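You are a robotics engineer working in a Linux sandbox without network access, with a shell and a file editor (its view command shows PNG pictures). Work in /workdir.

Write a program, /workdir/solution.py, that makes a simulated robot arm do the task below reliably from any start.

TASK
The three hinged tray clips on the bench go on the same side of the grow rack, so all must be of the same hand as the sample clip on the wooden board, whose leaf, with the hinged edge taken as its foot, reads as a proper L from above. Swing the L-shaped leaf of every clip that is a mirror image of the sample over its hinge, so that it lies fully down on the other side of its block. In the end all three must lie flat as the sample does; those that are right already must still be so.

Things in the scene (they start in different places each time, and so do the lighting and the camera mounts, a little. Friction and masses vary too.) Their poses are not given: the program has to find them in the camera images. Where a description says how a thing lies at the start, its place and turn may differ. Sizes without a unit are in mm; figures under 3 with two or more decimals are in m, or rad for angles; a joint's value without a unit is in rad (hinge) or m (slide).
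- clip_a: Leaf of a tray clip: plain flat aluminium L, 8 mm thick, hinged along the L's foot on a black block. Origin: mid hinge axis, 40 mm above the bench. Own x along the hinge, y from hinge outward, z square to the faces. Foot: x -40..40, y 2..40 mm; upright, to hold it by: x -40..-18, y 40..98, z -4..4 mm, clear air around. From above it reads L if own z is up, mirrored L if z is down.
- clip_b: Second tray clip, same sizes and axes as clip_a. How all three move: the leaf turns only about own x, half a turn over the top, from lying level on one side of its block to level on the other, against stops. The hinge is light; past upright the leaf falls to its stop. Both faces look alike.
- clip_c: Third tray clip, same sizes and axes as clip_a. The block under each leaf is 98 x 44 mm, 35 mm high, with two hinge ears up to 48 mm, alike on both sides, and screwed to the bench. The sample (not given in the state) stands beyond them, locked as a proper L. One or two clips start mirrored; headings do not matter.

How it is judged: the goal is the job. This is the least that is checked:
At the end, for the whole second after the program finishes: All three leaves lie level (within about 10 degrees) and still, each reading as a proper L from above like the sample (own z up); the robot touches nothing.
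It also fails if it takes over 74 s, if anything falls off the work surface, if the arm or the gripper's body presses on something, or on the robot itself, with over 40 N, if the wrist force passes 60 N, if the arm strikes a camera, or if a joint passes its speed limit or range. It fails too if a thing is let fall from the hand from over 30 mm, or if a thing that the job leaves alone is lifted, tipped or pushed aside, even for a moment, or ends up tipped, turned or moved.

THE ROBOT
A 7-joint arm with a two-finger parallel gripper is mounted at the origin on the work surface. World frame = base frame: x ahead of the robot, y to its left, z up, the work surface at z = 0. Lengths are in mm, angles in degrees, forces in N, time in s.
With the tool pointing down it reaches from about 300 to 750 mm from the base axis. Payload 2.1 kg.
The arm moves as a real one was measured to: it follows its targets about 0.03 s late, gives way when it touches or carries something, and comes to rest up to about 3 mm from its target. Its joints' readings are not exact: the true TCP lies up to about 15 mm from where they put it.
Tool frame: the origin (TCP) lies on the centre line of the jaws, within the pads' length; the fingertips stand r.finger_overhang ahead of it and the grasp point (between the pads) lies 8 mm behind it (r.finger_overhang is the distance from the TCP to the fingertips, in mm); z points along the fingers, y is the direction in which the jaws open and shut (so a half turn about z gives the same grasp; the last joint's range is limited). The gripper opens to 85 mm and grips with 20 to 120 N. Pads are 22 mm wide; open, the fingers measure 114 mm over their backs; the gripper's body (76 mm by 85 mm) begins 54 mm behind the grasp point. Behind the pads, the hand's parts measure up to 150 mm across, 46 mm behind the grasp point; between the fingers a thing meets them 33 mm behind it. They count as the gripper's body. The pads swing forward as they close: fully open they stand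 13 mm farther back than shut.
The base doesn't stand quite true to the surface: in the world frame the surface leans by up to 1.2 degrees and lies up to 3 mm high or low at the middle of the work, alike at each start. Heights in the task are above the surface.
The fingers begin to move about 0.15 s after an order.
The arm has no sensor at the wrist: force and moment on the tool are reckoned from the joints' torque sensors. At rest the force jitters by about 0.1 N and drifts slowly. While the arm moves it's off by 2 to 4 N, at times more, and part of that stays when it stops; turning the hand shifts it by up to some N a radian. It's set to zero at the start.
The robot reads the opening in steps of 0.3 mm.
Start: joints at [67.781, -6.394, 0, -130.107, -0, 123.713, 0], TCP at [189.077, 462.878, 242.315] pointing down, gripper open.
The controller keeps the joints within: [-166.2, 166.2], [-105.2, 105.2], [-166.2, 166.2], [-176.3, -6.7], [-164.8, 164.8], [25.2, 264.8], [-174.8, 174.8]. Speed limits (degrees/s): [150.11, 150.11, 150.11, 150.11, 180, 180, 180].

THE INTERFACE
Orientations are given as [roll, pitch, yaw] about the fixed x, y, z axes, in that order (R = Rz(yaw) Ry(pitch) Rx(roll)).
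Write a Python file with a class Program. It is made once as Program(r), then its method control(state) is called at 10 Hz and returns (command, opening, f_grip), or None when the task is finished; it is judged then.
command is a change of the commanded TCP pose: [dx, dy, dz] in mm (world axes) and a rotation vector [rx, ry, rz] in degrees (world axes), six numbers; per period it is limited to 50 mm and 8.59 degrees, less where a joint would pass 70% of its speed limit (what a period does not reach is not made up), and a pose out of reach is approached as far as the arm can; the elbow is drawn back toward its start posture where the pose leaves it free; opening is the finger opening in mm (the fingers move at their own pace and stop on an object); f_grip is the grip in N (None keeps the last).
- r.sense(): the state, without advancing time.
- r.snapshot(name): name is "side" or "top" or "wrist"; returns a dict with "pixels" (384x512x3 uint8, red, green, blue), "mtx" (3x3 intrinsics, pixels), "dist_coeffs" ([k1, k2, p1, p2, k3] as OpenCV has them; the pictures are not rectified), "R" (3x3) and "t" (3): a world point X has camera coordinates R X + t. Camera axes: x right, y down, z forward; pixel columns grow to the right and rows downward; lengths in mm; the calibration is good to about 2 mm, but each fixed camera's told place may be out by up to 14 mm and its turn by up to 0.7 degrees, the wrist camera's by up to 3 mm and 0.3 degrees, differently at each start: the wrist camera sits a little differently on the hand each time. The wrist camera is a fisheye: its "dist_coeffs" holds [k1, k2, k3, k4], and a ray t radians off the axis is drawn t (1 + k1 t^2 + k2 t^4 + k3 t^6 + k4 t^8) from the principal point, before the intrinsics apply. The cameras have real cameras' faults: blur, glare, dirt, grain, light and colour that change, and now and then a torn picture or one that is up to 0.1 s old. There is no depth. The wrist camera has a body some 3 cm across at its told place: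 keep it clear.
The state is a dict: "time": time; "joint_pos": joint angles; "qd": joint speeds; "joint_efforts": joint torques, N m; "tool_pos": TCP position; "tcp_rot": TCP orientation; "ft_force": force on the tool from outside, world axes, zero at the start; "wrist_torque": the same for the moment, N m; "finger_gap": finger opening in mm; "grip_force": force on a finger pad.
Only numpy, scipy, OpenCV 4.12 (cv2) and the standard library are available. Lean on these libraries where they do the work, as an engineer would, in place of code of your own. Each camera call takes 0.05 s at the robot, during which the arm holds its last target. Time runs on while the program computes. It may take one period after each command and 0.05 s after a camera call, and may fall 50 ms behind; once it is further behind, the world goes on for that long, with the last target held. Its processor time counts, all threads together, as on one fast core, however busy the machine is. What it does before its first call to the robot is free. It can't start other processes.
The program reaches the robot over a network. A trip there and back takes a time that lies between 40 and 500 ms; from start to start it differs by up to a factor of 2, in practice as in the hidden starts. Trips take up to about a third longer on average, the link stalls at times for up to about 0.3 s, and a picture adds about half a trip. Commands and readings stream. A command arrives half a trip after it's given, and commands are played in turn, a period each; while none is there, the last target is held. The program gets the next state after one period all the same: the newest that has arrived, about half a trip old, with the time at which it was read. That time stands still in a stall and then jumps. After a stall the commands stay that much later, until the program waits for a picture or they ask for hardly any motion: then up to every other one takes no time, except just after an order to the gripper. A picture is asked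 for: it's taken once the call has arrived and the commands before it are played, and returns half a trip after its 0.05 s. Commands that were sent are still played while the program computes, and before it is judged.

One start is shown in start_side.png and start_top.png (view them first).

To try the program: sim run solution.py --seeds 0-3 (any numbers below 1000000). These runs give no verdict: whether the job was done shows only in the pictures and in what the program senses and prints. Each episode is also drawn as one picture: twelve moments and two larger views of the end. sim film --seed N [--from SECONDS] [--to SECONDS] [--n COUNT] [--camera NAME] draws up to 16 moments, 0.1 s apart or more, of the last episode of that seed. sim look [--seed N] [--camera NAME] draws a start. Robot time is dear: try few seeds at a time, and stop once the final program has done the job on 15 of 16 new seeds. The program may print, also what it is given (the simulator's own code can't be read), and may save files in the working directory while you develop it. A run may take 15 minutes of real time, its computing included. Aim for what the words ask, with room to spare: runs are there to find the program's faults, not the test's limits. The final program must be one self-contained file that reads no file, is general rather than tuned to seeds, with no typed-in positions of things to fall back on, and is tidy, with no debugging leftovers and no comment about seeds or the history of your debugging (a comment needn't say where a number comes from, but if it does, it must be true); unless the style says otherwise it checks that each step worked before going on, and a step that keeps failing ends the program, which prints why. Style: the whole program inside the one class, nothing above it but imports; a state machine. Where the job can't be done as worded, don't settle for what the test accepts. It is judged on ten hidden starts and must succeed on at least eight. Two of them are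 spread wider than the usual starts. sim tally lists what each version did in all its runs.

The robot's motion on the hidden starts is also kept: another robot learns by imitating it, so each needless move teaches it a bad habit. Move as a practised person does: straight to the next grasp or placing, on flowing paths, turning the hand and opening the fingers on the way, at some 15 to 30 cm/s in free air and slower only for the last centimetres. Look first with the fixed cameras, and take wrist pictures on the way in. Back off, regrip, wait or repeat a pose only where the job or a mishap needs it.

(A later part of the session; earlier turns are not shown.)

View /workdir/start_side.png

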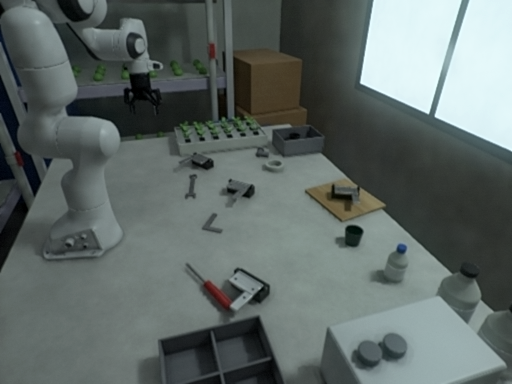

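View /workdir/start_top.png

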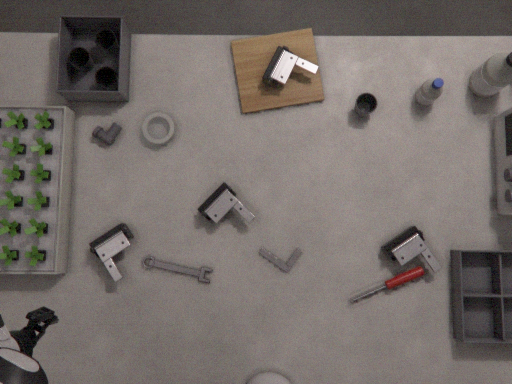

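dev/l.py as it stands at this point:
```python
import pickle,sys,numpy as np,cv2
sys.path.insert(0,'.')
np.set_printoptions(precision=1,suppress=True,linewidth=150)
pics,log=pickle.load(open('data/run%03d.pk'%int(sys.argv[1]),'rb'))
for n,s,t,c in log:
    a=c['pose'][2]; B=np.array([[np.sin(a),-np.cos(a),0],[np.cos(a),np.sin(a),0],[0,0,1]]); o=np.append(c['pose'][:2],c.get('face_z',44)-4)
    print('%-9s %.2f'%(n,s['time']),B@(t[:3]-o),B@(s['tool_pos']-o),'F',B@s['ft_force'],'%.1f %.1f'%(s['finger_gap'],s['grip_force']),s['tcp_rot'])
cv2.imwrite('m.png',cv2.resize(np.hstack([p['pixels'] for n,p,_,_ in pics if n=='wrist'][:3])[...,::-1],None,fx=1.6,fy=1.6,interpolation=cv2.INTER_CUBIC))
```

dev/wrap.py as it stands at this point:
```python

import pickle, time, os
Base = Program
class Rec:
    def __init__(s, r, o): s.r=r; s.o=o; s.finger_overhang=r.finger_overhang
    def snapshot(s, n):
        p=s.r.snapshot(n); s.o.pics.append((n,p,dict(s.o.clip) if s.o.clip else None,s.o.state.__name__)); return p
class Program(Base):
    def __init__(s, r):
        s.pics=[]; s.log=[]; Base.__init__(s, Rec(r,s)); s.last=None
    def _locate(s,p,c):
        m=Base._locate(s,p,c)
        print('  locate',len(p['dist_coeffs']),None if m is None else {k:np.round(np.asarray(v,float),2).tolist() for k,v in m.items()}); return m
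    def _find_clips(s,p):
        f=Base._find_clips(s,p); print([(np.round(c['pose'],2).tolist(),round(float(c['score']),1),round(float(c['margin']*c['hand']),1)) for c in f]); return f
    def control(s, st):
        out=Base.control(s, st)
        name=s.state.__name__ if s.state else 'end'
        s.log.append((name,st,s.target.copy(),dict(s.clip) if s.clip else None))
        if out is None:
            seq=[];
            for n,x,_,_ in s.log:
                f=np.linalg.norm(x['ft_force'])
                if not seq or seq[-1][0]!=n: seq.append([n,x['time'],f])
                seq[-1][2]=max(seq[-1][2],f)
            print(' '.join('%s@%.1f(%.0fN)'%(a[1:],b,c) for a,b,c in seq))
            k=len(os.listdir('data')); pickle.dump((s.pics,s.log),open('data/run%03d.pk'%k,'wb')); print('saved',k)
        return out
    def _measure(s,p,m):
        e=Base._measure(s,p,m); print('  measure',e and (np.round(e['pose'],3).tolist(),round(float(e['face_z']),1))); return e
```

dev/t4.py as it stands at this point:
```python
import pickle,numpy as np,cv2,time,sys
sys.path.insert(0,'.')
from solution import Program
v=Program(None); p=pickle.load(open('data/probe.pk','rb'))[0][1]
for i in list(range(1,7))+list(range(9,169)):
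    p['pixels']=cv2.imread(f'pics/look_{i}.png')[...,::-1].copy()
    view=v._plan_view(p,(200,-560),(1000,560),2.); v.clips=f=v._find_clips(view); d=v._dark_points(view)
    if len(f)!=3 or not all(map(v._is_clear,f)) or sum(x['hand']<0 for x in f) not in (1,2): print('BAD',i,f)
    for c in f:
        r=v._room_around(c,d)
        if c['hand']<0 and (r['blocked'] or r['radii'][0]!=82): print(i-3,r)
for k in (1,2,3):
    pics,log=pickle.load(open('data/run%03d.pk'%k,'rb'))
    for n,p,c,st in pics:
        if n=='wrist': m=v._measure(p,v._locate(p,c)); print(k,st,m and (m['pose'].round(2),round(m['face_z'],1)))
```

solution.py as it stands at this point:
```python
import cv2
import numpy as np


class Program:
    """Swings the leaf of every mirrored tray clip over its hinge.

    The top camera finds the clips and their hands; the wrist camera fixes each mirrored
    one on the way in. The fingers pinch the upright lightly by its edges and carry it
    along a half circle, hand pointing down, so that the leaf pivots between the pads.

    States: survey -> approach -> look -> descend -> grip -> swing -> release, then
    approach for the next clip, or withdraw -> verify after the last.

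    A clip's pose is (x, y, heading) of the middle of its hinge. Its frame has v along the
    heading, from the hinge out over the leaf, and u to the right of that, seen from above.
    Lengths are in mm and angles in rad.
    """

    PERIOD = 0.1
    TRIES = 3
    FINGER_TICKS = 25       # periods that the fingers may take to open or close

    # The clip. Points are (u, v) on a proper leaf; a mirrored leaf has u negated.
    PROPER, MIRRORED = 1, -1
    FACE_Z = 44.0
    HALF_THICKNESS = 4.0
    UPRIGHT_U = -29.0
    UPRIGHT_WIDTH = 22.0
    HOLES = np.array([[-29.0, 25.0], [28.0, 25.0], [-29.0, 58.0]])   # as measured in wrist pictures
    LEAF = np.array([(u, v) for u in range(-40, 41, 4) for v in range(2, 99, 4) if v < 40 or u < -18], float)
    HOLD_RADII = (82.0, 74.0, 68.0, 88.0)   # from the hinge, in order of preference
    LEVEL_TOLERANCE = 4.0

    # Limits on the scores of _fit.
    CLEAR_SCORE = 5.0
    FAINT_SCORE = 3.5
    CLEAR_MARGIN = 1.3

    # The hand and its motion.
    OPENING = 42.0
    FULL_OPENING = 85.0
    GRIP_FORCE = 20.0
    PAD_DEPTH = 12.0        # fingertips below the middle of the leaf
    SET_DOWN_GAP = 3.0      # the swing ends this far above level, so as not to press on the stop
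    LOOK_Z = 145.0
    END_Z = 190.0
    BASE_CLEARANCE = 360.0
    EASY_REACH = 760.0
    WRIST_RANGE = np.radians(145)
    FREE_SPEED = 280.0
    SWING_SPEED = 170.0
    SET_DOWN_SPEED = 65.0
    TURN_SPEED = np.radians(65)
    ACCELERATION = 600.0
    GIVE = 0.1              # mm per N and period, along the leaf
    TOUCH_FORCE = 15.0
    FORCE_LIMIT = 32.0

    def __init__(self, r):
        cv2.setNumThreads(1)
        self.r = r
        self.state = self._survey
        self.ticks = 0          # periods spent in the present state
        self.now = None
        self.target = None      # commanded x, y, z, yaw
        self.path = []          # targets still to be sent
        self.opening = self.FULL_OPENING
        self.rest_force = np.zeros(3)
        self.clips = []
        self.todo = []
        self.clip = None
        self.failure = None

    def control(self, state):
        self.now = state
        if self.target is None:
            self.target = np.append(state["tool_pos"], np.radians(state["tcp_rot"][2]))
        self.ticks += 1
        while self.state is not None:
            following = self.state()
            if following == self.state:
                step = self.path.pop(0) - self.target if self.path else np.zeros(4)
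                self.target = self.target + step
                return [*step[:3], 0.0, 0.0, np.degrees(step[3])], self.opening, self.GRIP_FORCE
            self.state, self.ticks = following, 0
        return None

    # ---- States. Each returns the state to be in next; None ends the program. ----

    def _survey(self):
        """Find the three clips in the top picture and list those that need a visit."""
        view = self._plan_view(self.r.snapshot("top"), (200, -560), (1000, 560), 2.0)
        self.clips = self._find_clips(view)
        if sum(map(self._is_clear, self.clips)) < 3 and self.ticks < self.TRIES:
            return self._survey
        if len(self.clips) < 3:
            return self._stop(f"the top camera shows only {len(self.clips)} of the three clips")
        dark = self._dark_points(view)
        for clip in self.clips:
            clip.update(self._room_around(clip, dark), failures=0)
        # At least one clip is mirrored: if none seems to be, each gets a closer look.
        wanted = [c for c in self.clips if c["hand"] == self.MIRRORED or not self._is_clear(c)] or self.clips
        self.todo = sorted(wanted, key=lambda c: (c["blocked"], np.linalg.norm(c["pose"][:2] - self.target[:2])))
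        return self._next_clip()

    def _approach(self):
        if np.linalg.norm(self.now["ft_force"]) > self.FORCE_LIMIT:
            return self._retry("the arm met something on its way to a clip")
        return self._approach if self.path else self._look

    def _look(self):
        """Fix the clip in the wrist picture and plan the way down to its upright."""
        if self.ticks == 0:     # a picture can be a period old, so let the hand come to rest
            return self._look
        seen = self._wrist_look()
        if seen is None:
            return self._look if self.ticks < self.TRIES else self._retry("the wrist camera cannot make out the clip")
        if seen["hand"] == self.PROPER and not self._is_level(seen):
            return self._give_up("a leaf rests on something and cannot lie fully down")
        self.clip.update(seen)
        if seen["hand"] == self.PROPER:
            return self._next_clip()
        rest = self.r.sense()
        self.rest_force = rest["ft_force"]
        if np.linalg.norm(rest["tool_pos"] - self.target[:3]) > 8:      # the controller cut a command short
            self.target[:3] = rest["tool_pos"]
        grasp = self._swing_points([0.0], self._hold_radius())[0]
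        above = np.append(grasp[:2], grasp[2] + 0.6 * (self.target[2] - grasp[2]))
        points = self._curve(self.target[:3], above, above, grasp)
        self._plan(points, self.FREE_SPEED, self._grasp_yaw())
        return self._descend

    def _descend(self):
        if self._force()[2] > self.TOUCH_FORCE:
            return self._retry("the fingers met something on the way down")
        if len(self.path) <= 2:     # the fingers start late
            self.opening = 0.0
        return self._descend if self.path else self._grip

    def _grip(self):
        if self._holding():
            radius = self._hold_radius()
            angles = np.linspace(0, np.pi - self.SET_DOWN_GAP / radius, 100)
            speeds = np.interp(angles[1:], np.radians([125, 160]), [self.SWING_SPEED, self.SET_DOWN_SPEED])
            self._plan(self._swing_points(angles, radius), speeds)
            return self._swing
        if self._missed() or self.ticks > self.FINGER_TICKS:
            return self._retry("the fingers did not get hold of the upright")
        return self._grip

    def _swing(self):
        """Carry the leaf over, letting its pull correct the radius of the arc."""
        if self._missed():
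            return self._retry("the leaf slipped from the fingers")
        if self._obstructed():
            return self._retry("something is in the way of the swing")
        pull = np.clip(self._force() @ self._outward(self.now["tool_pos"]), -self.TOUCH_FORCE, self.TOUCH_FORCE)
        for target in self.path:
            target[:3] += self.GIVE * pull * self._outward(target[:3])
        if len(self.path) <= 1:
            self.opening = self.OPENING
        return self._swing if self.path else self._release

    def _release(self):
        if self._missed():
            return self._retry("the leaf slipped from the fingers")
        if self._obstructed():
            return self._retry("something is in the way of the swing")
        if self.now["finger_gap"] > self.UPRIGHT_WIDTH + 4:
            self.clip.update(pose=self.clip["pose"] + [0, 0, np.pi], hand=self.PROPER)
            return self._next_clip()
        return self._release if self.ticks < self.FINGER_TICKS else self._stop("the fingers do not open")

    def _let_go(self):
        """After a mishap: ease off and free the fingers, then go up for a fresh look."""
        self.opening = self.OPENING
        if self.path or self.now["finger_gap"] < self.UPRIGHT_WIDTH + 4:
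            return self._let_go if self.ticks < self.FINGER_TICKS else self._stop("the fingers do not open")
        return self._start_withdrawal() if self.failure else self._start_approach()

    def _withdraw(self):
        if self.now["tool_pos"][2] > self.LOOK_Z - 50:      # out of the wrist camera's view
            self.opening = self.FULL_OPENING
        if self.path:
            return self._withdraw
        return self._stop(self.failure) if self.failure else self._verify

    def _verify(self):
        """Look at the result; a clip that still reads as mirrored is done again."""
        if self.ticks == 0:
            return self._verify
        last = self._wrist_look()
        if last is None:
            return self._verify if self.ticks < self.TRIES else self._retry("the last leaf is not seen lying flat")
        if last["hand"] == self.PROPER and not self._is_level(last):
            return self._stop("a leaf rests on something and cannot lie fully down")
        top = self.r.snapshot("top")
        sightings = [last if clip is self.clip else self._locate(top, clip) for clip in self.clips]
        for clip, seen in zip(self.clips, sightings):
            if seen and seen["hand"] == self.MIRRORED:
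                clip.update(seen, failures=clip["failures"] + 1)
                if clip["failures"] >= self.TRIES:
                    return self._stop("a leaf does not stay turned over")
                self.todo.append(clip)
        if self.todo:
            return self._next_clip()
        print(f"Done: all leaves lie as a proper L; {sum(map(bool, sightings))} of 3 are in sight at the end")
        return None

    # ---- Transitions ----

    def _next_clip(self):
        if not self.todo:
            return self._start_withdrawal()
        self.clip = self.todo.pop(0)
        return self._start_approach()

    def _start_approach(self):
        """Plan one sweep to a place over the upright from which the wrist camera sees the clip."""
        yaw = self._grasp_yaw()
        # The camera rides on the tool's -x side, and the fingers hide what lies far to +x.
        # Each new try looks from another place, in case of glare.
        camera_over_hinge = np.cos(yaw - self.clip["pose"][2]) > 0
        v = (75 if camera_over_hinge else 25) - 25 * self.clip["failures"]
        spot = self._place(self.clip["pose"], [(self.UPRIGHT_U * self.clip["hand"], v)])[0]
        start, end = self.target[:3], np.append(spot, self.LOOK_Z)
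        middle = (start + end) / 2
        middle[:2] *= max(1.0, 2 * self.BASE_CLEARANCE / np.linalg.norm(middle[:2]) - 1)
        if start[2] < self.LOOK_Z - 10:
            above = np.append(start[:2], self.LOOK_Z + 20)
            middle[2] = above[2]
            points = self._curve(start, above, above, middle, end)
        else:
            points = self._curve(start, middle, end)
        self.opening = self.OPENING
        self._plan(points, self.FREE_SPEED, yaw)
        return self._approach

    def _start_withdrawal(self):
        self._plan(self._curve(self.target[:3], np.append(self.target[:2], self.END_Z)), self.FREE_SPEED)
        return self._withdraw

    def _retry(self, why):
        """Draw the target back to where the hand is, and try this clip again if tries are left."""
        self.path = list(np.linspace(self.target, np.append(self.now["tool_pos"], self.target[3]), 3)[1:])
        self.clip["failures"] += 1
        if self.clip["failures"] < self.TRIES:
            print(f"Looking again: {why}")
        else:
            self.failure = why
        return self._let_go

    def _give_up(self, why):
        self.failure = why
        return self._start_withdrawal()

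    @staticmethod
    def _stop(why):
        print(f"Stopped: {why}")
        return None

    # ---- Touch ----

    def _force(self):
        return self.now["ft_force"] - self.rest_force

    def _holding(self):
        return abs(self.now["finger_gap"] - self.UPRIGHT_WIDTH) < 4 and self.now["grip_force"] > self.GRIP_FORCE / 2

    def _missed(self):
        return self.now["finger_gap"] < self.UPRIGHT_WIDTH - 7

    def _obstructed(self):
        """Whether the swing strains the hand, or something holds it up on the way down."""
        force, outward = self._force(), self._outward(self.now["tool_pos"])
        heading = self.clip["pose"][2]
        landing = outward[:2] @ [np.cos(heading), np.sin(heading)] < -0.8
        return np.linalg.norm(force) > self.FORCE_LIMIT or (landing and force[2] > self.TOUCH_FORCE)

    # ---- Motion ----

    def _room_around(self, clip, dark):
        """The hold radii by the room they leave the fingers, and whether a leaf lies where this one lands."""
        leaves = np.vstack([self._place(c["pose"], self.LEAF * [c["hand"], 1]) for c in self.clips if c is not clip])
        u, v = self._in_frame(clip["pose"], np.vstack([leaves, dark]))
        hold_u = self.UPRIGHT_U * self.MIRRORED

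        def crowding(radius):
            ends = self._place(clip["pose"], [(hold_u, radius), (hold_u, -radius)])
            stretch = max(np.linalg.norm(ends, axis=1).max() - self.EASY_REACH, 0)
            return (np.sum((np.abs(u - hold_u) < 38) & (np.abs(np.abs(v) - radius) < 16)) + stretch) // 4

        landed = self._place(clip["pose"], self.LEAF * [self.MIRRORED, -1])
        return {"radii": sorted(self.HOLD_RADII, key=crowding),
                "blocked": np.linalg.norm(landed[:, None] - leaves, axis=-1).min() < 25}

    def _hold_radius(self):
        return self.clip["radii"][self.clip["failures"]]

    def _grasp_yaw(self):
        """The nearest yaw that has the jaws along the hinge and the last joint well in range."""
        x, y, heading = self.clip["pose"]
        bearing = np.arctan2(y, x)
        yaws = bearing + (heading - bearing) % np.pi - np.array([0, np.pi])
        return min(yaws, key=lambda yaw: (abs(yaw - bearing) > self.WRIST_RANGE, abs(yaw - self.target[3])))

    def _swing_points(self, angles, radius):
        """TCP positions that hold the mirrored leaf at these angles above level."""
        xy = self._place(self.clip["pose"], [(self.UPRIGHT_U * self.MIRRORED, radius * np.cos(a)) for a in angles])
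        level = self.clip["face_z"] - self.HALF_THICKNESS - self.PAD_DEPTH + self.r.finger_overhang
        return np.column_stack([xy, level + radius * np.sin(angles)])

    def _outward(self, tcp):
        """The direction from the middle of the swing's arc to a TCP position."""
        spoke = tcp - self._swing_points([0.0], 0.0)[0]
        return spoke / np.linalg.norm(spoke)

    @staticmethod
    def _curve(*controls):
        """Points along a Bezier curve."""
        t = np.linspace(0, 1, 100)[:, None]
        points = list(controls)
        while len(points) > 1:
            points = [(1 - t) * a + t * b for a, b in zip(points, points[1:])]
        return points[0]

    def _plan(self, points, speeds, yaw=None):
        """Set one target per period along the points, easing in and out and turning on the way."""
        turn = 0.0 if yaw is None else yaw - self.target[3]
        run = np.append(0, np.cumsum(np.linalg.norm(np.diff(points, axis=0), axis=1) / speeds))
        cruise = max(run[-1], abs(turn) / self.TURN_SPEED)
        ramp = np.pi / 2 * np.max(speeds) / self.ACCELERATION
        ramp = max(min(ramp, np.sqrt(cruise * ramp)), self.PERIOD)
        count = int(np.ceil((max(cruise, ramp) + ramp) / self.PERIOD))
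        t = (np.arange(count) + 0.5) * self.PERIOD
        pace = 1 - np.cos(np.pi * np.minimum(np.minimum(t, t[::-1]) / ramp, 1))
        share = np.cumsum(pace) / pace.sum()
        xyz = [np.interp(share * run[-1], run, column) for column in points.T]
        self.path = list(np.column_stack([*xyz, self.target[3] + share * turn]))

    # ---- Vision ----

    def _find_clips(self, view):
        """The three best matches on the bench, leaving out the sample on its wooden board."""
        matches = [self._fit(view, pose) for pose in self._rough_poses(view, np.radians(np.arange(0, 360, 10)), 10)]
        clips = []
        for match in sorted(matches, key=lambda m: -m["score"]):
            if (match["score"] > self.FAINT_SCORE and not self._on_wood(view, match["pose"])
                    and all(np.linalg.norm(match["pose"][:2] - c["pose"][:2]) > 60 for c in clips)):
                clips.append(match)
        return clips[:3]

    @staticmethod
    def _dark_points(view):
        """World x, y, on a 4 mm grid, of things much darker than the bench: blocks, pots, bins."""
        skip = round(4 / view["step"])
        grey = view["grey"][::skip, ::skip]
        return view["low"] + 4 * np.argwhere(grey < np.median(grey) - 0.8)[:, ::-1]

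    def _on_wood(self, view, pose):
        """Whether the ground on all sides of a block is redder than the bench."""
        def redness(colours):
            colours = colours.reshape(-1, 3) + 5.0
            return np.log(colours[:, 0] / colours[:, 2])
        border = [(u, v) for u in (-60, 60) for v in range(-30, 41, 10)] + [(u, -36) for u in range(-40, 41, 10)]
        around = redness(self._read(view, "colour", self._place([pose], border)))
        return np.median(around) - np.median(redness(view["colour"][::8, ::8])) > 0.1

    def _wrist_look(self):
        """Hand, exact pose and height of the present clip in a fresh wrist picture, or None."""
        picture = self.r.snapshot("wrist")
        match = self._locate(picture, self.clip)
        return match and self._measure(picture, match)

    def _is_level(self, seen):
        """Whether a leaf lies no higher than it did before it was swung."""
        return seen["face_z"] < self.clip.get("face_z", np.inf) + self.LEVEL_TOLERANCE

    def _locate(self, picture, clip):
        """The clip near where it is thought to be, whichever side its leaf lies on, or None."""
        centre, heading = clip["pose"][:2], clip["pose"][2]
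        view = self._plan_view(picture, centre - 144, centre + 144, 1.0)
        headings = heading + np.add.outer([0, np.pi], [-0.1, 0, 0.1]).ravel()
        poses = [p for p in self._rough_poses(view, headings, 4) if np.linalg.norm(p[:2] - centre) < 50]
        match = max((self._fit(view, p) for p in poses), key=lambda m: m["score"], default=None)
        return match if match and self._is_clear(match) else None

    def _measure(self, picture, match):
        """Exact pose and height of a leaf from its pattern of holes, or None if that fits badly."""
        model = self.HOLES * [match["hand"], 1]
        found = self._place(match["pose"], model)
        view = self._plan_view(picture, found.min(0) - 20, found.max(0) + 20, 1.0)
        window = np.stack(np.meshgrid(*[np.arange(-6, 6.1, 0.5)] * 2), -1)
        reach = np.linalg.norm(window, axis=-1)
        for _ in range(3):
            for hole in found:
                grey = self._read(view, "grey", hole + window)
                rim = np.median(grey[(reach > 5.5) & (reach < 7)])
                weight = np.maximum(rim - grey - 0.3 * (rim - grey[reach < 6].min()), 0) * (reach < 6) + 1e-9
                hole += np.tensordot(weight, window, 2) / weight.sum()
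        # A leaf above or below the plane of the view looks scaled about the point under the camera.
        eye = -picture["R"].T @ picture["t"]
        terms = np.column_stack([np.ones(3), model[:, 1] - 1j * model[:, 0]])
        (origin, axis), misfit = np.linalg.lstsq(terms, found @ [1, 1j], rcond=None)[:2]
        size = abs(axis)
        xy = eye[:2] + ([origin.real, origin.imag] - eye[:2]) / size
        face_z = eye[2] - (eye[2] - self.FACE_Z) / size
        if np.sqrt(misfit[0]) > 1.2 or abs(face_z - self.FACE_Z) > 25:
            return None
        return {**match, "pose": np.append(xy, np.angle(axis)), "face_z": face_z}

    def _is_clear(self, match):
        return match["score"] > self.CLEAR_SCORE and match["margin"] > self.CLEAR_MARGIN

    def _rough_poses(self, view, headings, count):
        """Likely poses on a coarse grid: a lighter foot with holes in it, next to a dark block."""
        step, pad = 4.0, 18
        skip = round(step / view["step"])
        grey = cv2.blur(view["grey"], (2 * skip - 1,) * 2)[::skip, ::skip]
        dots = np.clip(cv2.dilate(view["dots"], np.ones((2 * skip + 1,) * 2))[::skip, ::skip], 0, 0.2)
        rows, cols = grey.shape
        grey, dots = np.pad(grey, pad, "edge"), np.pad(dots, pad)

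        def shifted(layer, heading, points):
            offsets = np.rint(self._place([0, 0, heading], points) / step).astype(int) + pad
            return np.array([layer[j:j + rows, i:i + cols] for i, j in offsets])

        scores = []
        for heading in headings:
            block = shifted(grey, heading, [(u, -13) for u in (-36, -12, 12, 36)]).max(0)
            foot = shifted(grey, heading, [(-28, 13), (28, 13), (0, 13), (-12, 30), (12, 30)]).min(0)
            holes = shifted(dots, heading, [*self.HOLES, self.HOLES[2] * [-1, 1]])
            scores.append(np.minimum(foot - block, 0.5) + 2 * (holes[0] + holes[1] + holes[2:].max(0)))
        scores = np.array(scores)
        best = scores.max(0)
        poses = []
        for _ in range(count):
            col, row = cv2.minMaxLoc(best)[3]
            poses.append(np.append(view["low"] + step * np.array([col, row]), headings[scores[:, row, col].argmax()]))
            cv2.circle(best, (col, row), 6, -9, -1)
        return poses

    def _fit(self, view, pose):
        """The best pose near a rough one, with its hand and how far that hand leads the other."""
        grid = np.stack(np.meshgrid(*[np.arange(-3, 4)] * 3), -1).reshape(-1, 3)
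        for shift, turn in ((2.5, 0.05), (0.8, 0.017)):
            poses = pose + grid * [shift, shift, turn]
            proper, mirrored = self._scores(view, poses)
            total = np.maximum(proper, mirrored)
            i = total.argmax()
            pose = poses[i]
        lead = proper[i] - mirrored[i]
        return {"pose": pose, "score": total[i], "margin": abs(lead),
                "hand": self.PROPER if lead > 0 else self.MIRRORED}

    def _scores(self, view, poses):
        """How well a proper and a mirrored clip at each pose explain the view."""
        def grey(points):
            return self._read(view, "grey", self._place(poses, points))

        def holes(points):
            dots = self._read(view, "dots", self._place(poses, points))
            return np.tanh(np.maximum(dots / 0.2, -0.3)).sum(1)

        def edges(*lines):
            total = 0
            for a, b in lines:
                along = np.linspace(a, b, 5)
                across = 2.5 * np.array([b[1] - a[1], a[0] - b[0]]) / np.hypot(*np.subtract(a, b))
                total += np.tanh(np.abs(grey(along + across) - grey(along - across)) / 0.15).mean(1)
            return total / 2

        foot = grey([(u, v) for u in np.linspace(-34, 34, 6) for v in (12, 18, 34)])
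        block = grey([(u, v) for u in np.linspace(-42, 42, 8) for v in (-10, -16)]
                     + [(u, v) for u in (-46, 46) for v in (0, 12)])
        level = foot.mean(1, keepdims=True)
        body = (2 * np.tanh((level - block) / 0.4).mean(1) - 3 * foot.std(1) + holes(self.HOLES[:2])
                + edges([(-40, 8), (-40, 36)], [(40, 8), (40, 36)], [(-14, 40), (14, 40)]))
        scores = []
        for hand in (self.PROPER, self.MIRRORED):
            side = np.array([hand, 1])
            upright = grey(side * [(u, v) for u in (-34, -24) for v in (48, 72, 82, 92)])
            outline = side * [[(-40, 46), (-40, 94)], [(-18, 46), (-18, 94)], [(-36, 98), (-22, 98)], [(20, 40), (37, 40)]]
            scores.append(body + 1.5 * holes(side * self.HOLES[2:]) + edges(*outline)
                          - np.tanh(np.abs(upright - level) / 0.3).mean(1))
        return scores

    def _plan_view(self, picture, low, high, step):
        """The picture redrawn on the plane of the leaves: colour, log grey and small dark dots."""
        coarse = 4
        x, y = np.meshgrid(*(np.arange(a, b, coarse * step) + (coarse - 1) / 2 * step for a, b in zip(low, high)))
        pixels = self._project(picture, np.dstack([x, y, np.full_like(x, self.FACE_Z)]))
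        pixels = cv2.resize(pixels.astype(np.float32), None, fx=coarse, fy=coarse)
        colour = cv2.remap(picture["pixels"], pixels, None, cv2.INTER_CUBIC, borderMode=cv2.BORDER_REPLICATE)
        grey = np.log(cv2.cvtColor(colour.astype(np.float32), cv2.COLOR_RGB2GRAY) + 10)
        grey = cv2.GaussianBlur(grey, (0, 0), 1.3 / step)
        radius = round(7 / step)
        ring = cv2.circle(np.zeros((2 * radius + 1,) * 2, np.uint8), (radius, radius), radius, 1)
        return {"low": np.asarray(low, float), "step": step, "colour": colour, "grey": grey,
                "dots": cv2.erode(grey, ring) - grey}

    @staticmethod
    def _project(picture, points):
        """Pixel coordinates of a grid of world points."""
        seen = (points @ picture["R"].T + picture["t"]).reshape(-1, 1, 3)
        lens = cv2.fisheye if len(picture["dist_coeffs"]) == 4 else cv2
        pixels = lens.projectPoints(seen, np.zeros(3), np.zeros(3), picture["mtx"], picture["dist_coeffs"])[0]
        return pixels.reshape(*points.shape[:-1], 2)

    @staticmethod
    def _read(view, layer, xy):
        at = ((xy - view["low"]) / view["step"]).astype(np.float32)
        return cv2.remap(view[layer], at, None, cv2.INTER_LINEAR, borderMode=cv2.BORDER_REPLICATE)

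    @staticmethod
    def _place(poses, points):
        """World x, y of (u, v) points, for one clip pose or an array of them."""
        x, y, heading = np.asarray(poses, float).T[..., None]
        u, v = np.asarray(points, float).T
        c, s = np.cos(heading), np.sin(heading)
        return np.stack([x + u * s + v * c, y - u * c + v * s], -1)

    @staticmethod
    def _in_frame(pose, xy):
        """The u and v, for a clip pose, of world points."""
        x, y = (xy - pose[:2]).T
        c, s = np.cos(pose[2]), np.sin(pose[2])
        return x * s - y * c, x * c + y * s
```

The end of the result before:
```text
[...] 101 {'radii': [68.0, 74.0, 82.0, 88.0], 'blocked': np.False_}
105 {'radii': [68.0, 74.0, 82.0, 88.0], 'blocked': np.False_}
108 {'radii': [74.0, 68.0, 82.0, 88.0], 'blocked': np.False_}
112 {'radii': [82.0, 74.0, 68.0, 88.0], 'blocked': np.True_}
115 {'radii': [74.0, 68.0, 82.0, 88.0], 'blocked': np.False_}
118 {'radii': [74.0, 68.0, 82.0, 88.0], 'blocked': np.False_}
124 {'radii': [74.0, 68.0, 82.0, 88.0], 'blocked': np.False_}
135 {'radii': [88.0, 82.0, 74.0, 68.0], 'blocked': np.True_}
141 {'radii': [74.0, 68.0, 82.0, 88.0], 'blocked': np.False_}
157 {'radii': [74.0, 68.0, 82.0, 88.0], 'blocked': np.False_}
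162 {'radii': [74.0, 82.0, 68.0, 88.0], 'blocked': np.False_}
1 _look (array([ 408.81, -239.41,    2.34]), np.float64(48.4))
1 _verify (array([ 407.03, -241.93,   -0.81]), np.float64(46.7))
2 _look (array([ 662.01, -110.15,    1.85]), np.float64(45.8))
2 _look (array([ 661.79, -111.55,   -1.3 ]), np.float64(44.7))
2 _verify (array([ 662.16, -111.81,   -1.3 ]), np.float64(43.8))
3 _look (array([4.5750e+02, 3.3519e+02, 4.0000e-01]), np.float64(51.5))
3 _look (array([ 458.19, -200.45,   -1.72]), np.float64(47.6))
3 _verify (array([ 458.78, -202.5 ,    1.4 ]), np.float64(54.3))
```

```bash
cd /workdir; sed -i 's/def _find_clips(s,p)/def _find_clips(s,p)/' dev/wrap.py; cat solution.py dev/wrap.py > dev/rec.py; for s in 79 115 112 65 105; do sim run dev/rec.py --seeds $s | grep -v locate; done
```

```text
seed 79: stopped at 4.03 s: the program stopped with an error, or used up its computing time (4.03 s, 0.44 s of it while the program computed)
  peaks (forces smoothed over 0.04 s; joint_speed as a share of its limit): {'wrist_N': 1.14, 'joint_speed': 0.29}
  printed:
    Traceback (most recent call last):
      File "/workdir/dev/rec.py", line 546, in control
        out=Base.control(s, st)
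      File "/workdir/dev/rec.py", line 81, in control
        following = self.state()
      File "/workdir/dev/rec.py", line 124, in _look
        rest = self.r.sense()
               ^^^^^^^^^^^^
    AttributeError: 'Rec' object has no attribute 'sense'
    [([366.5, -276.5, 3.05], 8.2, 3.6), ([649.0, -105.5, 1.86], 7.6, -3.0), ([609.7, 188.9, 0.44], 7.3, 3.2)]
      measure ([661.908, -110.014, 1.85], 45.0)
seed 79 drawn, picture: /workdir/pics/film_8_79.png
1 run
seed 115: stopped at 3.34 s: the program stopped with an error, or used up its computing time (3.34 s, 0.84 s of it while the program computed)
  peaks (forces smoothed over 0.04 s; joint_speed as a share of its limit): {'wrist_N': 1.07, 'joint_speed': 0.14}
  printed:
    Traceback (most recent call last):
      File "/workdir/dev/rec.py", line 546, in control
        out=Base.control(s, st)
      File "/workdir/dev/rec.py", line 81, in control
        following = self.state()
      File "/workdir/dev/rec.py", line 124, in _look
        rest = self.r.sense()
               ^^^^^^^^^^^^
    AttributeError: 'Rec' object has no attribute 'sense'
    [([672.9, -75.0, 0.95], 8.3, -3.3), ([444.8, 181.1, 3.34], 8.2, -3.5), ([435.2, -311.0, 0.42], 7.0, 2.7)]
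      measure ([456.804, 182.901, -2.936], 45.5)
seed 115 drawn, picture: /workdir/pics/film_9_115.png
1 run
seed 112: stopped at 3.54 s: the program stopped with an error, or used up its computing time (3.54 s, 0.54 s of it while the program computed)
  peaks (forces smoothed over 0.04 s; joint_speed as a share of its limit): {'wrist_N': 1.11, 'joint_speed': 0.28}
  printed:
    Traceback (most recent call last):
      File "/workdir/dev/rec.py", line 546, in control
        out=Base.control(s, st)
      File "/workdir/dev/rec.py", line 81, in control
        following = self.state()
      File "/workdir/dev/rec.py", line 124, in _look
        rest = self.r.sense()
               ^^^^^^^^^^^^
    AttributeError: 'Rec' object has no attribute 'sense'
    [([525.8, 84.0, 1.65], 7.4, -2.7), ([453.0, 216.2, 1.8], 7.1, -2.5), ([514.4, -314.1, -0.18], 6.9, 2.8)]
      measure ([526.987, 71.959, 1.67], 47.3)
seed 112 drawn, picture: /workdir/pics/film_10_112.png
1 run
seed 65: stopped at 3.36 s: the program stopped with an error, or used up its computing time (3.36 s, 0.27 s of it while the program computed)
  peaks (forces smoothed over 0.04 s; joint_speed as a share of its limit): {'wrist_N': 1.11, 'joint_speed': 0.17}
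  printed:
    Traceback (most recent call last):
      File "/workdir/dev/rec.py", line 546, in control
        out=Base.control(s, st)
      File "/workdir/dev/rec.py", line 81, in control
        following = self.state()
      File "/workdir/dev/rec.py", line 124, in _look
        rest = self.r.sense()
               ^^^^^^^^^^^^
    AttributeError: 'Rec' object has no attribute 'sense'
    [([516.2, 219.3, 4.28], 8.6, 3.6), ([567.3, -182.3, 3.96], 8.1, -3.3), ([586.6, 69.0, 3.22], 7.9, -2.9)]
      measure ([587.198, 65.319, -3.063], 47.6)
seed 65 drawn, picture: /workdir/pics/film_11_65.png
1 run
seed 105: stopped at 3.27 s: the program stopped with an error, or used up its computing time (3.27 s, 0.12 s of it while the program computed)
  peaks (forces smoothed over 0.04 s; joint_speed as a share of its limit): {'wrist_N': 1.14, 'joint_speed': 0.35}
  printed:
    Traceback (most recent call last):
      File "/workdir/dev/rec.py", line 546, in control
        out=Base.control(s, st)
      File "/workdir/dev/rec.py", line 81, in control
        following = self.state()
      File "/workdir/dev/rec.py", line 124, in _look
        rest = self.r.sense()
               ^^^^^^^^^^^^
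    AttributeError: 'Rec' object has no attribute 'sense'
    [([546.5, 218.5, 0.89], 8.4, 3.7), ([554.5, 84.2, 5.08], 7.2, -2.4), ([430.5, -393.4, 0.46], 7.0, -3.4)]
      measure ([544.121, 68.668, -1.219], 47.6)
seed 105 drawn, picture: /workdir/pics/film_12_105.png
1 run
```

```bash
cd /workdir; sed -i 's/s.finger_overhang=r.finger_overhang/s.finger_overhang=r.finger_overhang; s.sense=r.sense/' dev/wrap.py; cat solution.py dev/wrap.py > dev/rec.py; sim run dev/rec.py --seeds 79 | grep -v locate | tee o.txt; grep -q "79: ran" o.txt && for s in 115 112 65 105; do sim run dev/rec.py --seeds $s | grep -v locate; done
```

```text
seed 79: ran (10.61 s, 0.44 s of it while the program computed)
  peaks (forces smoothed over 0.04 s; joint_speed as a share of its limit): {'wrist_N': 18.18, 'joint_speed': 0.29}
  printed:
    [([366.5, -276.5, 3.05], 8.2, 3.6), ([649.0, -105.5, 1.86], 7.6, -3.0), ([609.7, 188.9, 0.44], 7.3, 3.2)]
      measure ([661.908, -110.014, 1.85], 45.0)
      measure ([660.9, -111.424, -1.302], 43.5)
    Done: all leaves lie as a proper L; 3 of 3 are in sight at the end
    approach@0.0(4N) look@3.8(2N) descend@3.9(5N) grip@5.1(2N) swing@5.3(15N) release@7.4(9N) withdraw@7.6(5N) verify@8.9(4N) nd@9.0(4N)
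    saved 4
seed 79 drawn, picture: /workdir/pics/film_13_79.png
1 run
seed 115: ran (16.12 s, 0.09 s of it while the program computed)
  peaks (forces smoothed over 0.04 s; joint_speed as a share of its limit): {'wrist_N': 9.49, 'joint_speed': 0.3}
  printed:
    [([672.9, -75.0, 0.95], 8.3, -3.3), ([444.8, 181.1, 3.34], 8.2, -3.5), ([435.2, -311.0, 0.42], 7.0, 2.7)]
      measure ([456.809, 182.925, -2.936], 45.5)
      measure ([686.241, -76.215, 0.956], 42.5)
      measure ([686.235, -76.605, -2.194], 40.8)
    Done: all leaves lie as a proper L; 3 of 3 are in sight at the end
    approach@0.0(4N) look@2.3(3N) descend@2.4(4N) grip@3.9(3N) swing@4.1(8N) release@6.5(6N) approach@6.7(5N) look@9.0(2N) descend@9.1(4N) grip@10.3(2N) swing@10.5(11N) release@12.9(5N) withdraw@13.1(4N) verify@14.4(1N) nd@14.5(1N)
    saved 5
seed 115 drawn, picture: /workdir/pics/film_14_115.png
1 run
seed 112: ran (16.4 s)
  peaks (forces smoothed over 0.04 s; joint_speed as a share of its limit): {'wrist_N': 7.8, 'joint_speed': 0.28}
  printed:
    [([525.8, 84.0, 1.65], 7.4, -2.7), ([453.0, 216.2, 1.8], 7.1, -2.5), ([514.4, -314.1, -0.18], 6.9, 2.8)]
      measure ([526.984, 71.957, 1.671], 47.2)
      measure ([453.649, 203.293, 1.763], 49.6)
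      measure ([452.454, 202.524, -1.385], 47.4)
    Done: all leaves lie as a proper L; 3 of 3 are in sight at the end
    approach@0.0(3N) look@2.6(2N) descend@2.8(4N) grip@4.0(3N) swing@4.2(9N) release@6.7(6N) approach@6.8(4N) look@9.1(2N) descend@9.2(3N) grip@10.4(2N) swing@10.7(10N) release@13.1(7N) withdraw@13.2(3N) verify@14.6(1N) nd@14.7(2N)
    saved 6
seed 112 drawn, picture: /workdir/pics/film_15_112.png
1 run
seed 65: ran (13.28 s, 0.13 s of it while the program computed)
  peaks (forces smoothed over 0.04 s; joint_speed as a share of its limit): {'wrist_N': 39.07, 'joint_speed': 0.37}
  printed:
    [([516.2, 219.3, 4.28], 8.6, 3.6), ([567.3, -182.3, 3.96], 8.1, -3.3), ([586.6, 69.0, 3.22], 7.9, -2.9)]
      measure ([587.206, 65.323, -3.062], 47.6)
    Looking again: the fingers met something on the way down
      measure ([586.833, 64.79, -3.061], 47.8)
    Looking again: the fingers met something on the way down
      measure ([586.57, 64.456, -3.062], 48.1)
    Stopped: the fingers met something on the way down
    approach@0.0(3N) look@3.0(1N) descend@3.0(14N) let_go@4.4(27N) approach@4.7(8N) look@6.1(2N) descend@6.2(4N) let_go@7.5(41N) approach@7.7(16N) look@9.2(2N) descend@9.3(4N) let_go@10.5(47N) withdraw@10.7(15N) nd@11.9(2N)
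    saved 7
seed 65 drawn, picture: /workdir/pics/film_16_65.png
1 run
seed 105: ran (18.2 s, 0.12 s of it while the program computed)
  peaks (forces smoothed over 0.04 s; joint_speed as a share of its limit): {'wrist_N': 38.38, 'joint_speed': 0.35}
  printed:
    [([546.5, 218.5, 0.89], 8.4, 3.7), ([554.5, 84.2, 5.08], 7.2, -2.4), ([430.5, -393.4, 0.46], 7.0, -3.4)]
      measure ([544.121, 68.668, -1.219], 47.6)
      measure ([423.384, -417.995, 0.497], 46.6)
    Looking again: something is in the way of the swing
      measure ([425.549, -416.224, -2.643], 55.4)
    Stopped: a leaf rests on something and cannot lie fully down
    approach@0.0(3N) look@3.0(2N) descend@3.0(4N) grip@4.4(2N) swing@4.6(10N) release@7.0(6N) approach@7.2(4N) look@10.1(3N) descend@10.2(4N) grip@11.5(5N) swing@12.0(18N) let_go@13.7(39N) approach@14.3(6N) look@15.7(2N) withdraw@15.8(4N) nd@16.8(4N)
    saved 8
seed 105 drawn, picture: /workdir/pics/film_17_105.png
1 run
```

```bash
cd /workdir; python3 dev/l.py 7 | grep -E "desc|let_go" | head -50
```

View /workdir/m.png

```text
_descend  3.05 [ 32.6  25.7 101.2] [ 32.9  25.4 101.2] F [ 0.9 -1.2 -0.5] 42.0 0.0 [-180.    -0.1    4.8]
_descend  3.30 [32.4 28.5 99.4] [ 33.   25.4 101. ] F [ 1.  -0.3  1.4] 42.0 0.0 [-179.9   -0.1    4.7]
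_descend  3.40 [32.  35.3 94.9] [ 33.3  25.6 100.7] F [ 2.2 -1.5  0.8] 42.0 0.0 [-179.9   -0.     4.7]
_descend  3.50 [31.4 46.8 87.3] [33.  27.9 98.8] F [ 2.6 -4.   0.5] 42.0 0.0 [-180.     0.2    4.7]
_descend  3.60 [30.5 62.  76.5] [32.3 34.8 94.1] F [ 0.3 -3.   1.8] 42.0 0.0 [-180.     0.4    4.7]
_descend  3.70 [29.6 77.2 62.1] [31.7 47.2 85.9] F [ 0.1 -3.3  0.9] 42.0 0.0 [-180.     0.4    4.7]
_descend  3.80 [29.1 85.8 43.1] [30.9 63.2 74.5] F [ 1.4 -1.6  1.4] 42.0 0.0 [-180.     0.5    4.6]
_descend  3.90 [29.  87.7 24.7] [30.  79.2 60.1] F [ 1.6 -2.1  1.2] 42.0 0.0 [-180.     0.4    4.6]
_descend  4.00 [29.  88.  10.9] [28.7 89.3 42.5] F [1.  0.5 0.6] 42.0 0.0 [179.8   0.3   4.6]
_descend  4.10 [29.  88.   2.6] [28.5 90.8 23.2] F [ 0.8 -0.6  0.2] 42.0 0.0 [179.7   0.2   4.5]
_descend  4.17 [29.  88.  -0.6] [28.4 89.6 10.9] F [-5.7  4.8 12.4] 42.0 6.5 [179.7   0.2   4.5]
_descend  4.30 [29. 88. -1.] [27.5 89.7  9.3] F [-0.8  3.4  8.1] 42.0 8.5 [-180.     0.3    4.5]
_let_go   4.40 [28.3 88.8  3.4] [27.6 89.5  7.9] F [-1.4  7.3 25.7] 42.0 15.9 [-180.     0.2    4.5]
_let_go   4.50 [27.6 89.5  7.9] [30.  89.3  8.2] F [ 3.2  9.2 25.4] 36.1 15.4 [-179.7    0.2    4.6]
_let_go   4.60 [27.6 89.5  7.9] [33.1 89.1  9.8] F [-5.7  2.  13.1] 24.9 16.6 [-179.7    0.1    4.7]
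_descend  6.20 [ 29.5  -0.1 101. ] [ 29.5   0.1 102. ] F [ 0.3 -0.7  0.4] 42.0 0.0 [179.9  -0.    4.4]
_descend  6.48 [29.5  2.5 99.7] [ 29.7  -0.3 101.2] F [ 1.2 -1.   1. ] 42.0 0.0 [179.9   0.    4.4]
_descend  6.58 [29.4  9.3 96.4] [ 30.1  -0.2 101.1] F [ 0.8 -0.5  0.7] 42.0 0.0 [180.    0.    4.4]
_descend  6.68 [29.4 20.8 90.6] [30.1  2.  99.2] F [ 1.5 -2.1  1.5] 42.0 0.0 [-180.     0.2    4.4]
_descend  6.78 [29.3 36.5 82.5] [29.9  8.6 95.2] F [ 0.1 -3.4  0.6] 42.0 0.0 [-180.     0.3    4.5]
_descend  6.88 [29.2 54.5 72.2] [29.9 20.9 89.3] F [ 1.2 -2.7  1. ] 42.0 0.0 [-180.     0.4    4.5]
_descend  6.98 [29.1 70.9 58.7] [29.9 37.5 81. ] F [ 0.8 -4.4 -0.2] 42.0 0.0 [-180.     0.5    4.5]
_descend  7.08 [29.  79.8 40.3] [29.9 56.1 70.4] F [ 1.  -2.3  0.3] 42.0 0.0 [-180.     0.5    4.5]
_descend  7.18 [29.  81.7 22.7] [29.7 73.1 56.8] F [ 1.  -1.4  1.6] 42.0 0.0 [-180.     0.4    4.6]
_descend  7.28 [29.  82.   9.8] [29.4 83.3 39.7] F [ 0.5 -0.6  1.4] 42.0 0.0 [180.    0.3   4.6]
_descend  7.38 [29.  82.   2.3] [28.8 84.7 21. ] F [ 0.9 -1.3  0.9] 42.0 0.0 [179.8   0.2   4.6]
_let_go   7.48 [28.8 82.3  7.5] [28.6 82.6 12.6] F [-1.8 15.9 37.9] 42.0 20.0 [179.9   0.    4.7]
_let_go   7.58 [28.6 82.6 12.6] [28.6 83.8 14. ] F [-0.2  5.4 21.2] 42.0 10.7 [180.    0.3   4.7]
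_descend  9.28 [ 29.3 -25.  100.7] [ 29.3 -25.   99.8] F [-0.  -0.4  1.1] 42.0 0.0 [179.8   0.    4.5]
_descend  9.53 [ 29.3 -22.1  99.5] [ 29.3 -25.7 100.4] F [ 0.7 -1.   0.1] 42.0 0.0 [179.8  -0.    4.5]
_descend  9.62 [ 29.3 -14.7  96.5] [ 29.5 -25.6 100.3] F [ 0.1 -1.1  0. ] 42.0 0.0 [179.9  -0.    4.5]
_descend  9.72 [29.2 -2.  91.3] [ 29.5 -22.8  98.8] F [-0.1 -2.1  0.9] 42.0 0.0 [179.9   0.2   4.5]
_descend  9.82 [29.2 15.7 83.8] [ 29.5 -15.4  95.6] F [ 1.3 -3.   1.3] 42.0 0.0 [179.9   0.3   4.5]
_descend  9.93 [29.1 36.6 74.2] [29.6 -2.  90.1] F [ 1.8 -3.7  1.3] 42.0 0.0 [180.    0.4   4.6]
_descend  10.03 [29.1 57.3 61.5] [29.6 16.5 82.3] F [ 1.6 -3.   2. ] 42.0 0.0 [-180.     0.5    4.6]
_descend  10.12 [29.  70.5 43.1] [29.4 38.2 72.4] F [ 0.6 -2.8  1. ] 42.0 0.0 [-179.9    0.5    4.6]
_descend  10.22 [29.  73.6 24.2] [29.2 59.6 59.6] F [-0.3 -1.2  1.6] 42.0 0.0 [-179.9    0.5    4.6]
_descend  10.32 [29.  74.  10.4] [29.1 74.1 42.3] F [ 2.8 -0.6  1. ] 42.0 0.0 [-179.9    0.4    4.6]
_descend  10.43 [29.  74.   2.5] [28.9 77.5 22.7] F [ 1.3 -1.5  0.3] 42.0 0.0 [-180.     0.2    4.6]
_let_go   10.53 [29.  74.5  7.4] [28.9 74.9 12.3] F [-2.5 17.4 43.8] 42.0 23.5 [180.    0.1   4.7]
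_let_go   10.62 [28.9 74.9 12.3] [28.9 76.4 14.1] F [-0.7  6.2 22.7] 42.0 10.9 [180.    0.4   4.7]
```

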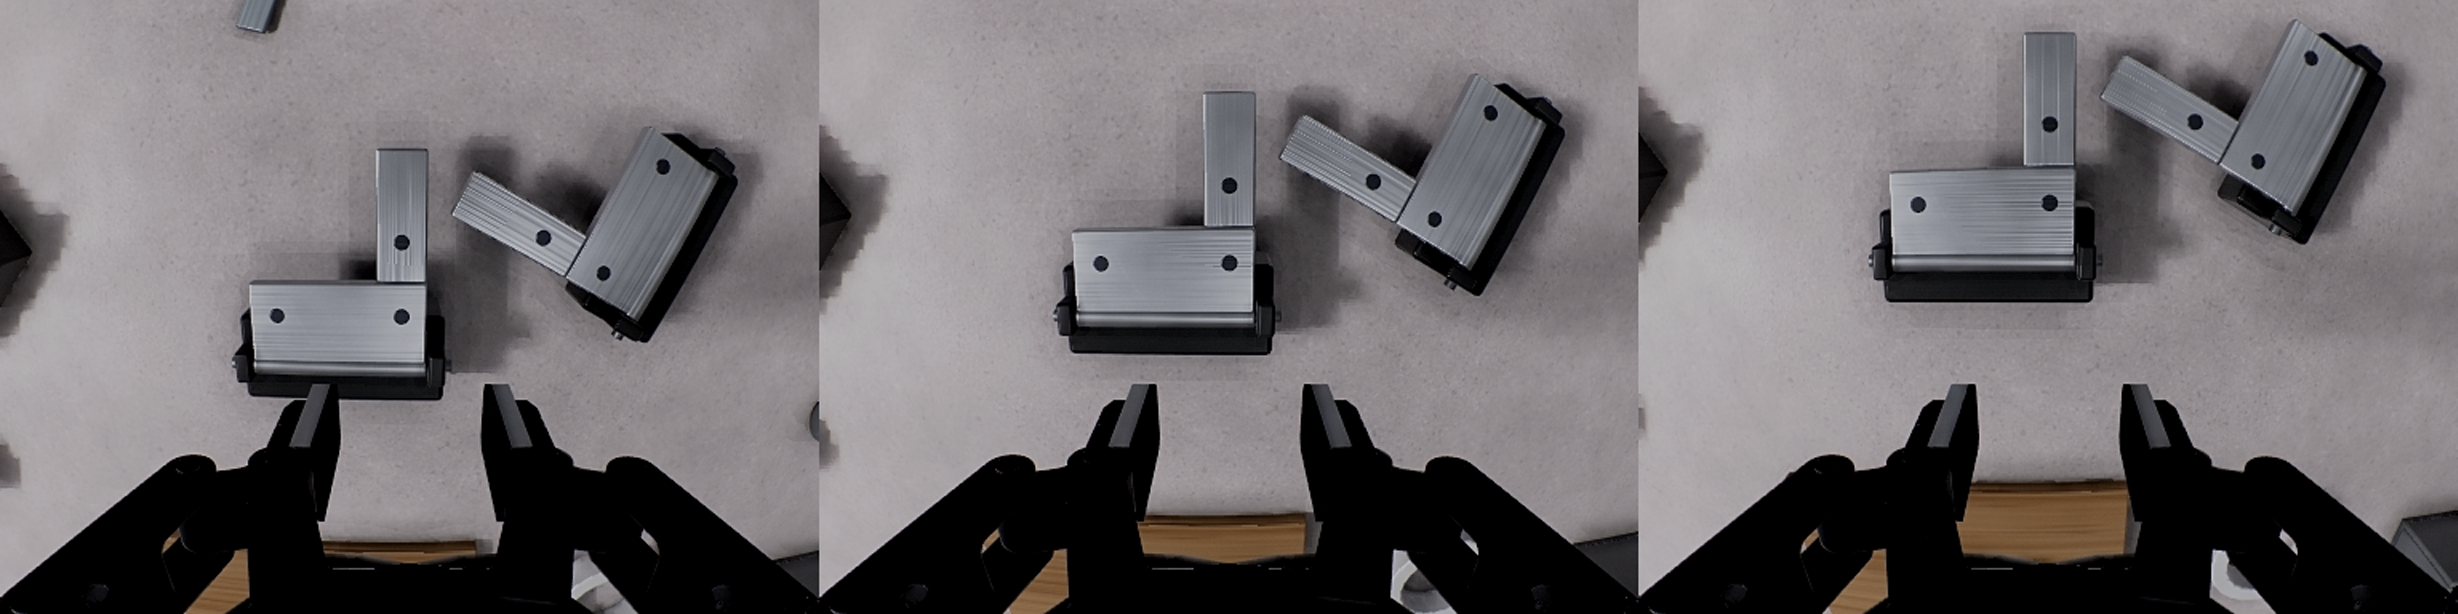

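```bash
cd /workdir; python3 - <<'E'
s=open('solution.py').read()
def rep(a,b,n=1):
    global s
    assert s.count(a)==n,(a,s.count(a))
    s=s.replace(a,b)
rep("    HOLD_RADII = (82.0, 74.0, 68.0, 88.0)   # from the hinge, in order of preference\n","")
rep("    OPENING = 42.0\n","""    # Grasps as (distance from the hinge, finger opening), in order of preference.
    GRASPS = [(radius, opening) for opening in (42.0, 31.0) for radius in (82.0, 74.0, 68.0, 88.0)]
""")
rep("self.opening = self.OPENING",'self.opening = self._grasp_opening()',3)
rep('''        return self.clip["radii"][self.clip["failures"]]
''','''        return self.clip["grasps"][self.clip["failures"]][0]

    def _grasp_opening(self):
        return self.clip["grasps"][self.clip["failures"]][1]
''')
rep("_hold_radius","_grasp_radius",3)
rep("The hold radii by the room they leave the fingers, and whether a leaf lies where this one lands.","The grasps, roomiest first, and whether another leaf lies where this one will land.")
rep('''        def crowding(radius):
''','''        def crowding(grasp):
            radius, opening = grasp
''')
rep('''            return (np.sum((np.abs(u - hold_u) < 38) & (np.abs(np.abs(v) - radius) < 16)) + stretch) // 4
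''','''            under_fingers = (np.abs(u - hold_u) < opening / 2 + 16) & (np.abs(np.abs(v) - radius) < 16)
            return (under_fingers.sum() + stretch) // 3
''')
rep('"radii": sorted(self.HOLD_RADII','"grasps": sorted(self.GRASPS')
rep('''        points = self._curve(self.target[:3], above, above, grasp)
        self._plan(points, self.FREE_SPEED, self._grasp_yaw())''','''        self._plan(self._curve(self.target[:3], above, above, grasp), self.FREE_SPEED, self._grasp_yaw())''')
open('solution.py','w').write(s)
E
sed -i "s/r\['radii'\]\[0\]!=82): print(i-3,r)/r['grasps'][0]!=(82,42)): print(i-3,r['grasps'][:3],r['blocked'])/; s/for k in (1,2,3)/for k in ()/" dev/t4.py; python3 dev/t4.py; cat solution.py dev/wrap.py > dev/rec.py; sim run dev/rec.py --seeds 65 | grep -v locate
```

```text
16 [(88.0, 31.0), (82.0, 31.0), (88.0, 42.0)] True
25 [(88.0, 31.0), (88.0, 42.0), (82.0, 31.0)] False
29 [(68.0, 42.0), (68.0, 31.0), (74.0, 42.0)] False
33 [(68.0, 31.0), (68.0, 42.0), (74.0, 31.0)] False
48 [(74.0, 42.0), (68.0, 42.0), (74.0, 31.0)] False
65 [(88.0, 31.0), (68.0, 31.0), (88.0, 42.0)] False
67 [(88.0, 31.0), (88.0, 42.0), (82.0, 31.0)] False
79 [(68.0, 42.0), (68.0, 31.0), (74.0, 42.0)] False
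81 [(68.0, 42.0), (68.0, 31.0), (74.0, 42.0)] False
91 [(68.0, 31.0), (68.0, 42.0), (74.0, 31.0)] False
92 [(88.0, 31.0), (88.0, 42.0), (82.0, 31.0)] False
95 [(88.0, 42.0), (88.0, 31.0), (82.0, 42.0)] False
101 [(68.0, 42.0), (68.0, 31.0), (74.0, 42.0)] False
105 [(68.0, 31.0), (68.0, 42.0), (74.0, 31.0)] False
108 [(74.0, 42.0), (68.0, 42.0), (74.0, 31.0)] False
112 [(82.0, 42.0), (74.0, 42.0), (68.0, 42.0)] True
115 [(68.0, 42.0), (68.0, 31.0), (74.0, 42.0)] False
118 [(68.0, 42.0), (68.0, 31.0), (74.0, 42.0)] False
124 [(74.0, 42.0), (68.0, 42.0), (74.0, 31.0)] False
135 [(88.0, 31.0), (88.0, 42.0), (82.0, 31.0)] True
141 [(74.0, 42.0), (68.0, 42.0), (74.0, 31.0)] False
154 [(68.0, 42.0), (68.0, 31.0), (82.0, 42.0)] False
157 [(68.0, 42.0), (68.0, 31.0), (74.0, 42.0)] False
159 [(88.0, 31.0), (82.0, 42.0), (88.0, 42.0)] False
162 [(74.0, 42.0), (74.0, 31.0), (82.0, 42.0)] False
163 [(88.0, 42.0), (88.0, 31.0), (82.0, 42.0)] False
seed 65: ran (16.8 s, 0.16 s of it while the program computed)
  peaks (forces smoothed over 0.04 s; joint_speed as a share of its limit): {'wrist_N': 8.73, 'joint_speed': 0.3}
  printed:
    [([516.2, 219.3, 4.28], 8.6, 3.6), ([567.3, -182.3, 3.96], 8.1, -3.3), ([586.6, 69.0, 3.22], 7.9, -2.9)]
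      measure ([587.208, 65.323, -3.063], 47.6)
      measure ([569.895, -187.534, -2.321], 48.2)
      measure ([570.541, -188.109, 0.816], 47.2)
    Done: all leaves lie as a proper L; 2 of 3 are in sight at the end
    approach@0.0(3N) look@3.0(1N) descend@3.1(4N) grip@4.4(6N) swing@4.5(7N) release@7.1(5N) approach@7.3(5N) look@9.5(3N) descend@9.6(4N) grip@11.0(2N) swing@11.2(8N) release@13.6(6N) withdraw@13.8(4N) verify@15.1(3N) nd@15.2(3N)
    saved 9
seed 65 drawn, picture: /workdir/pics/film_18_65.png
1 run
```

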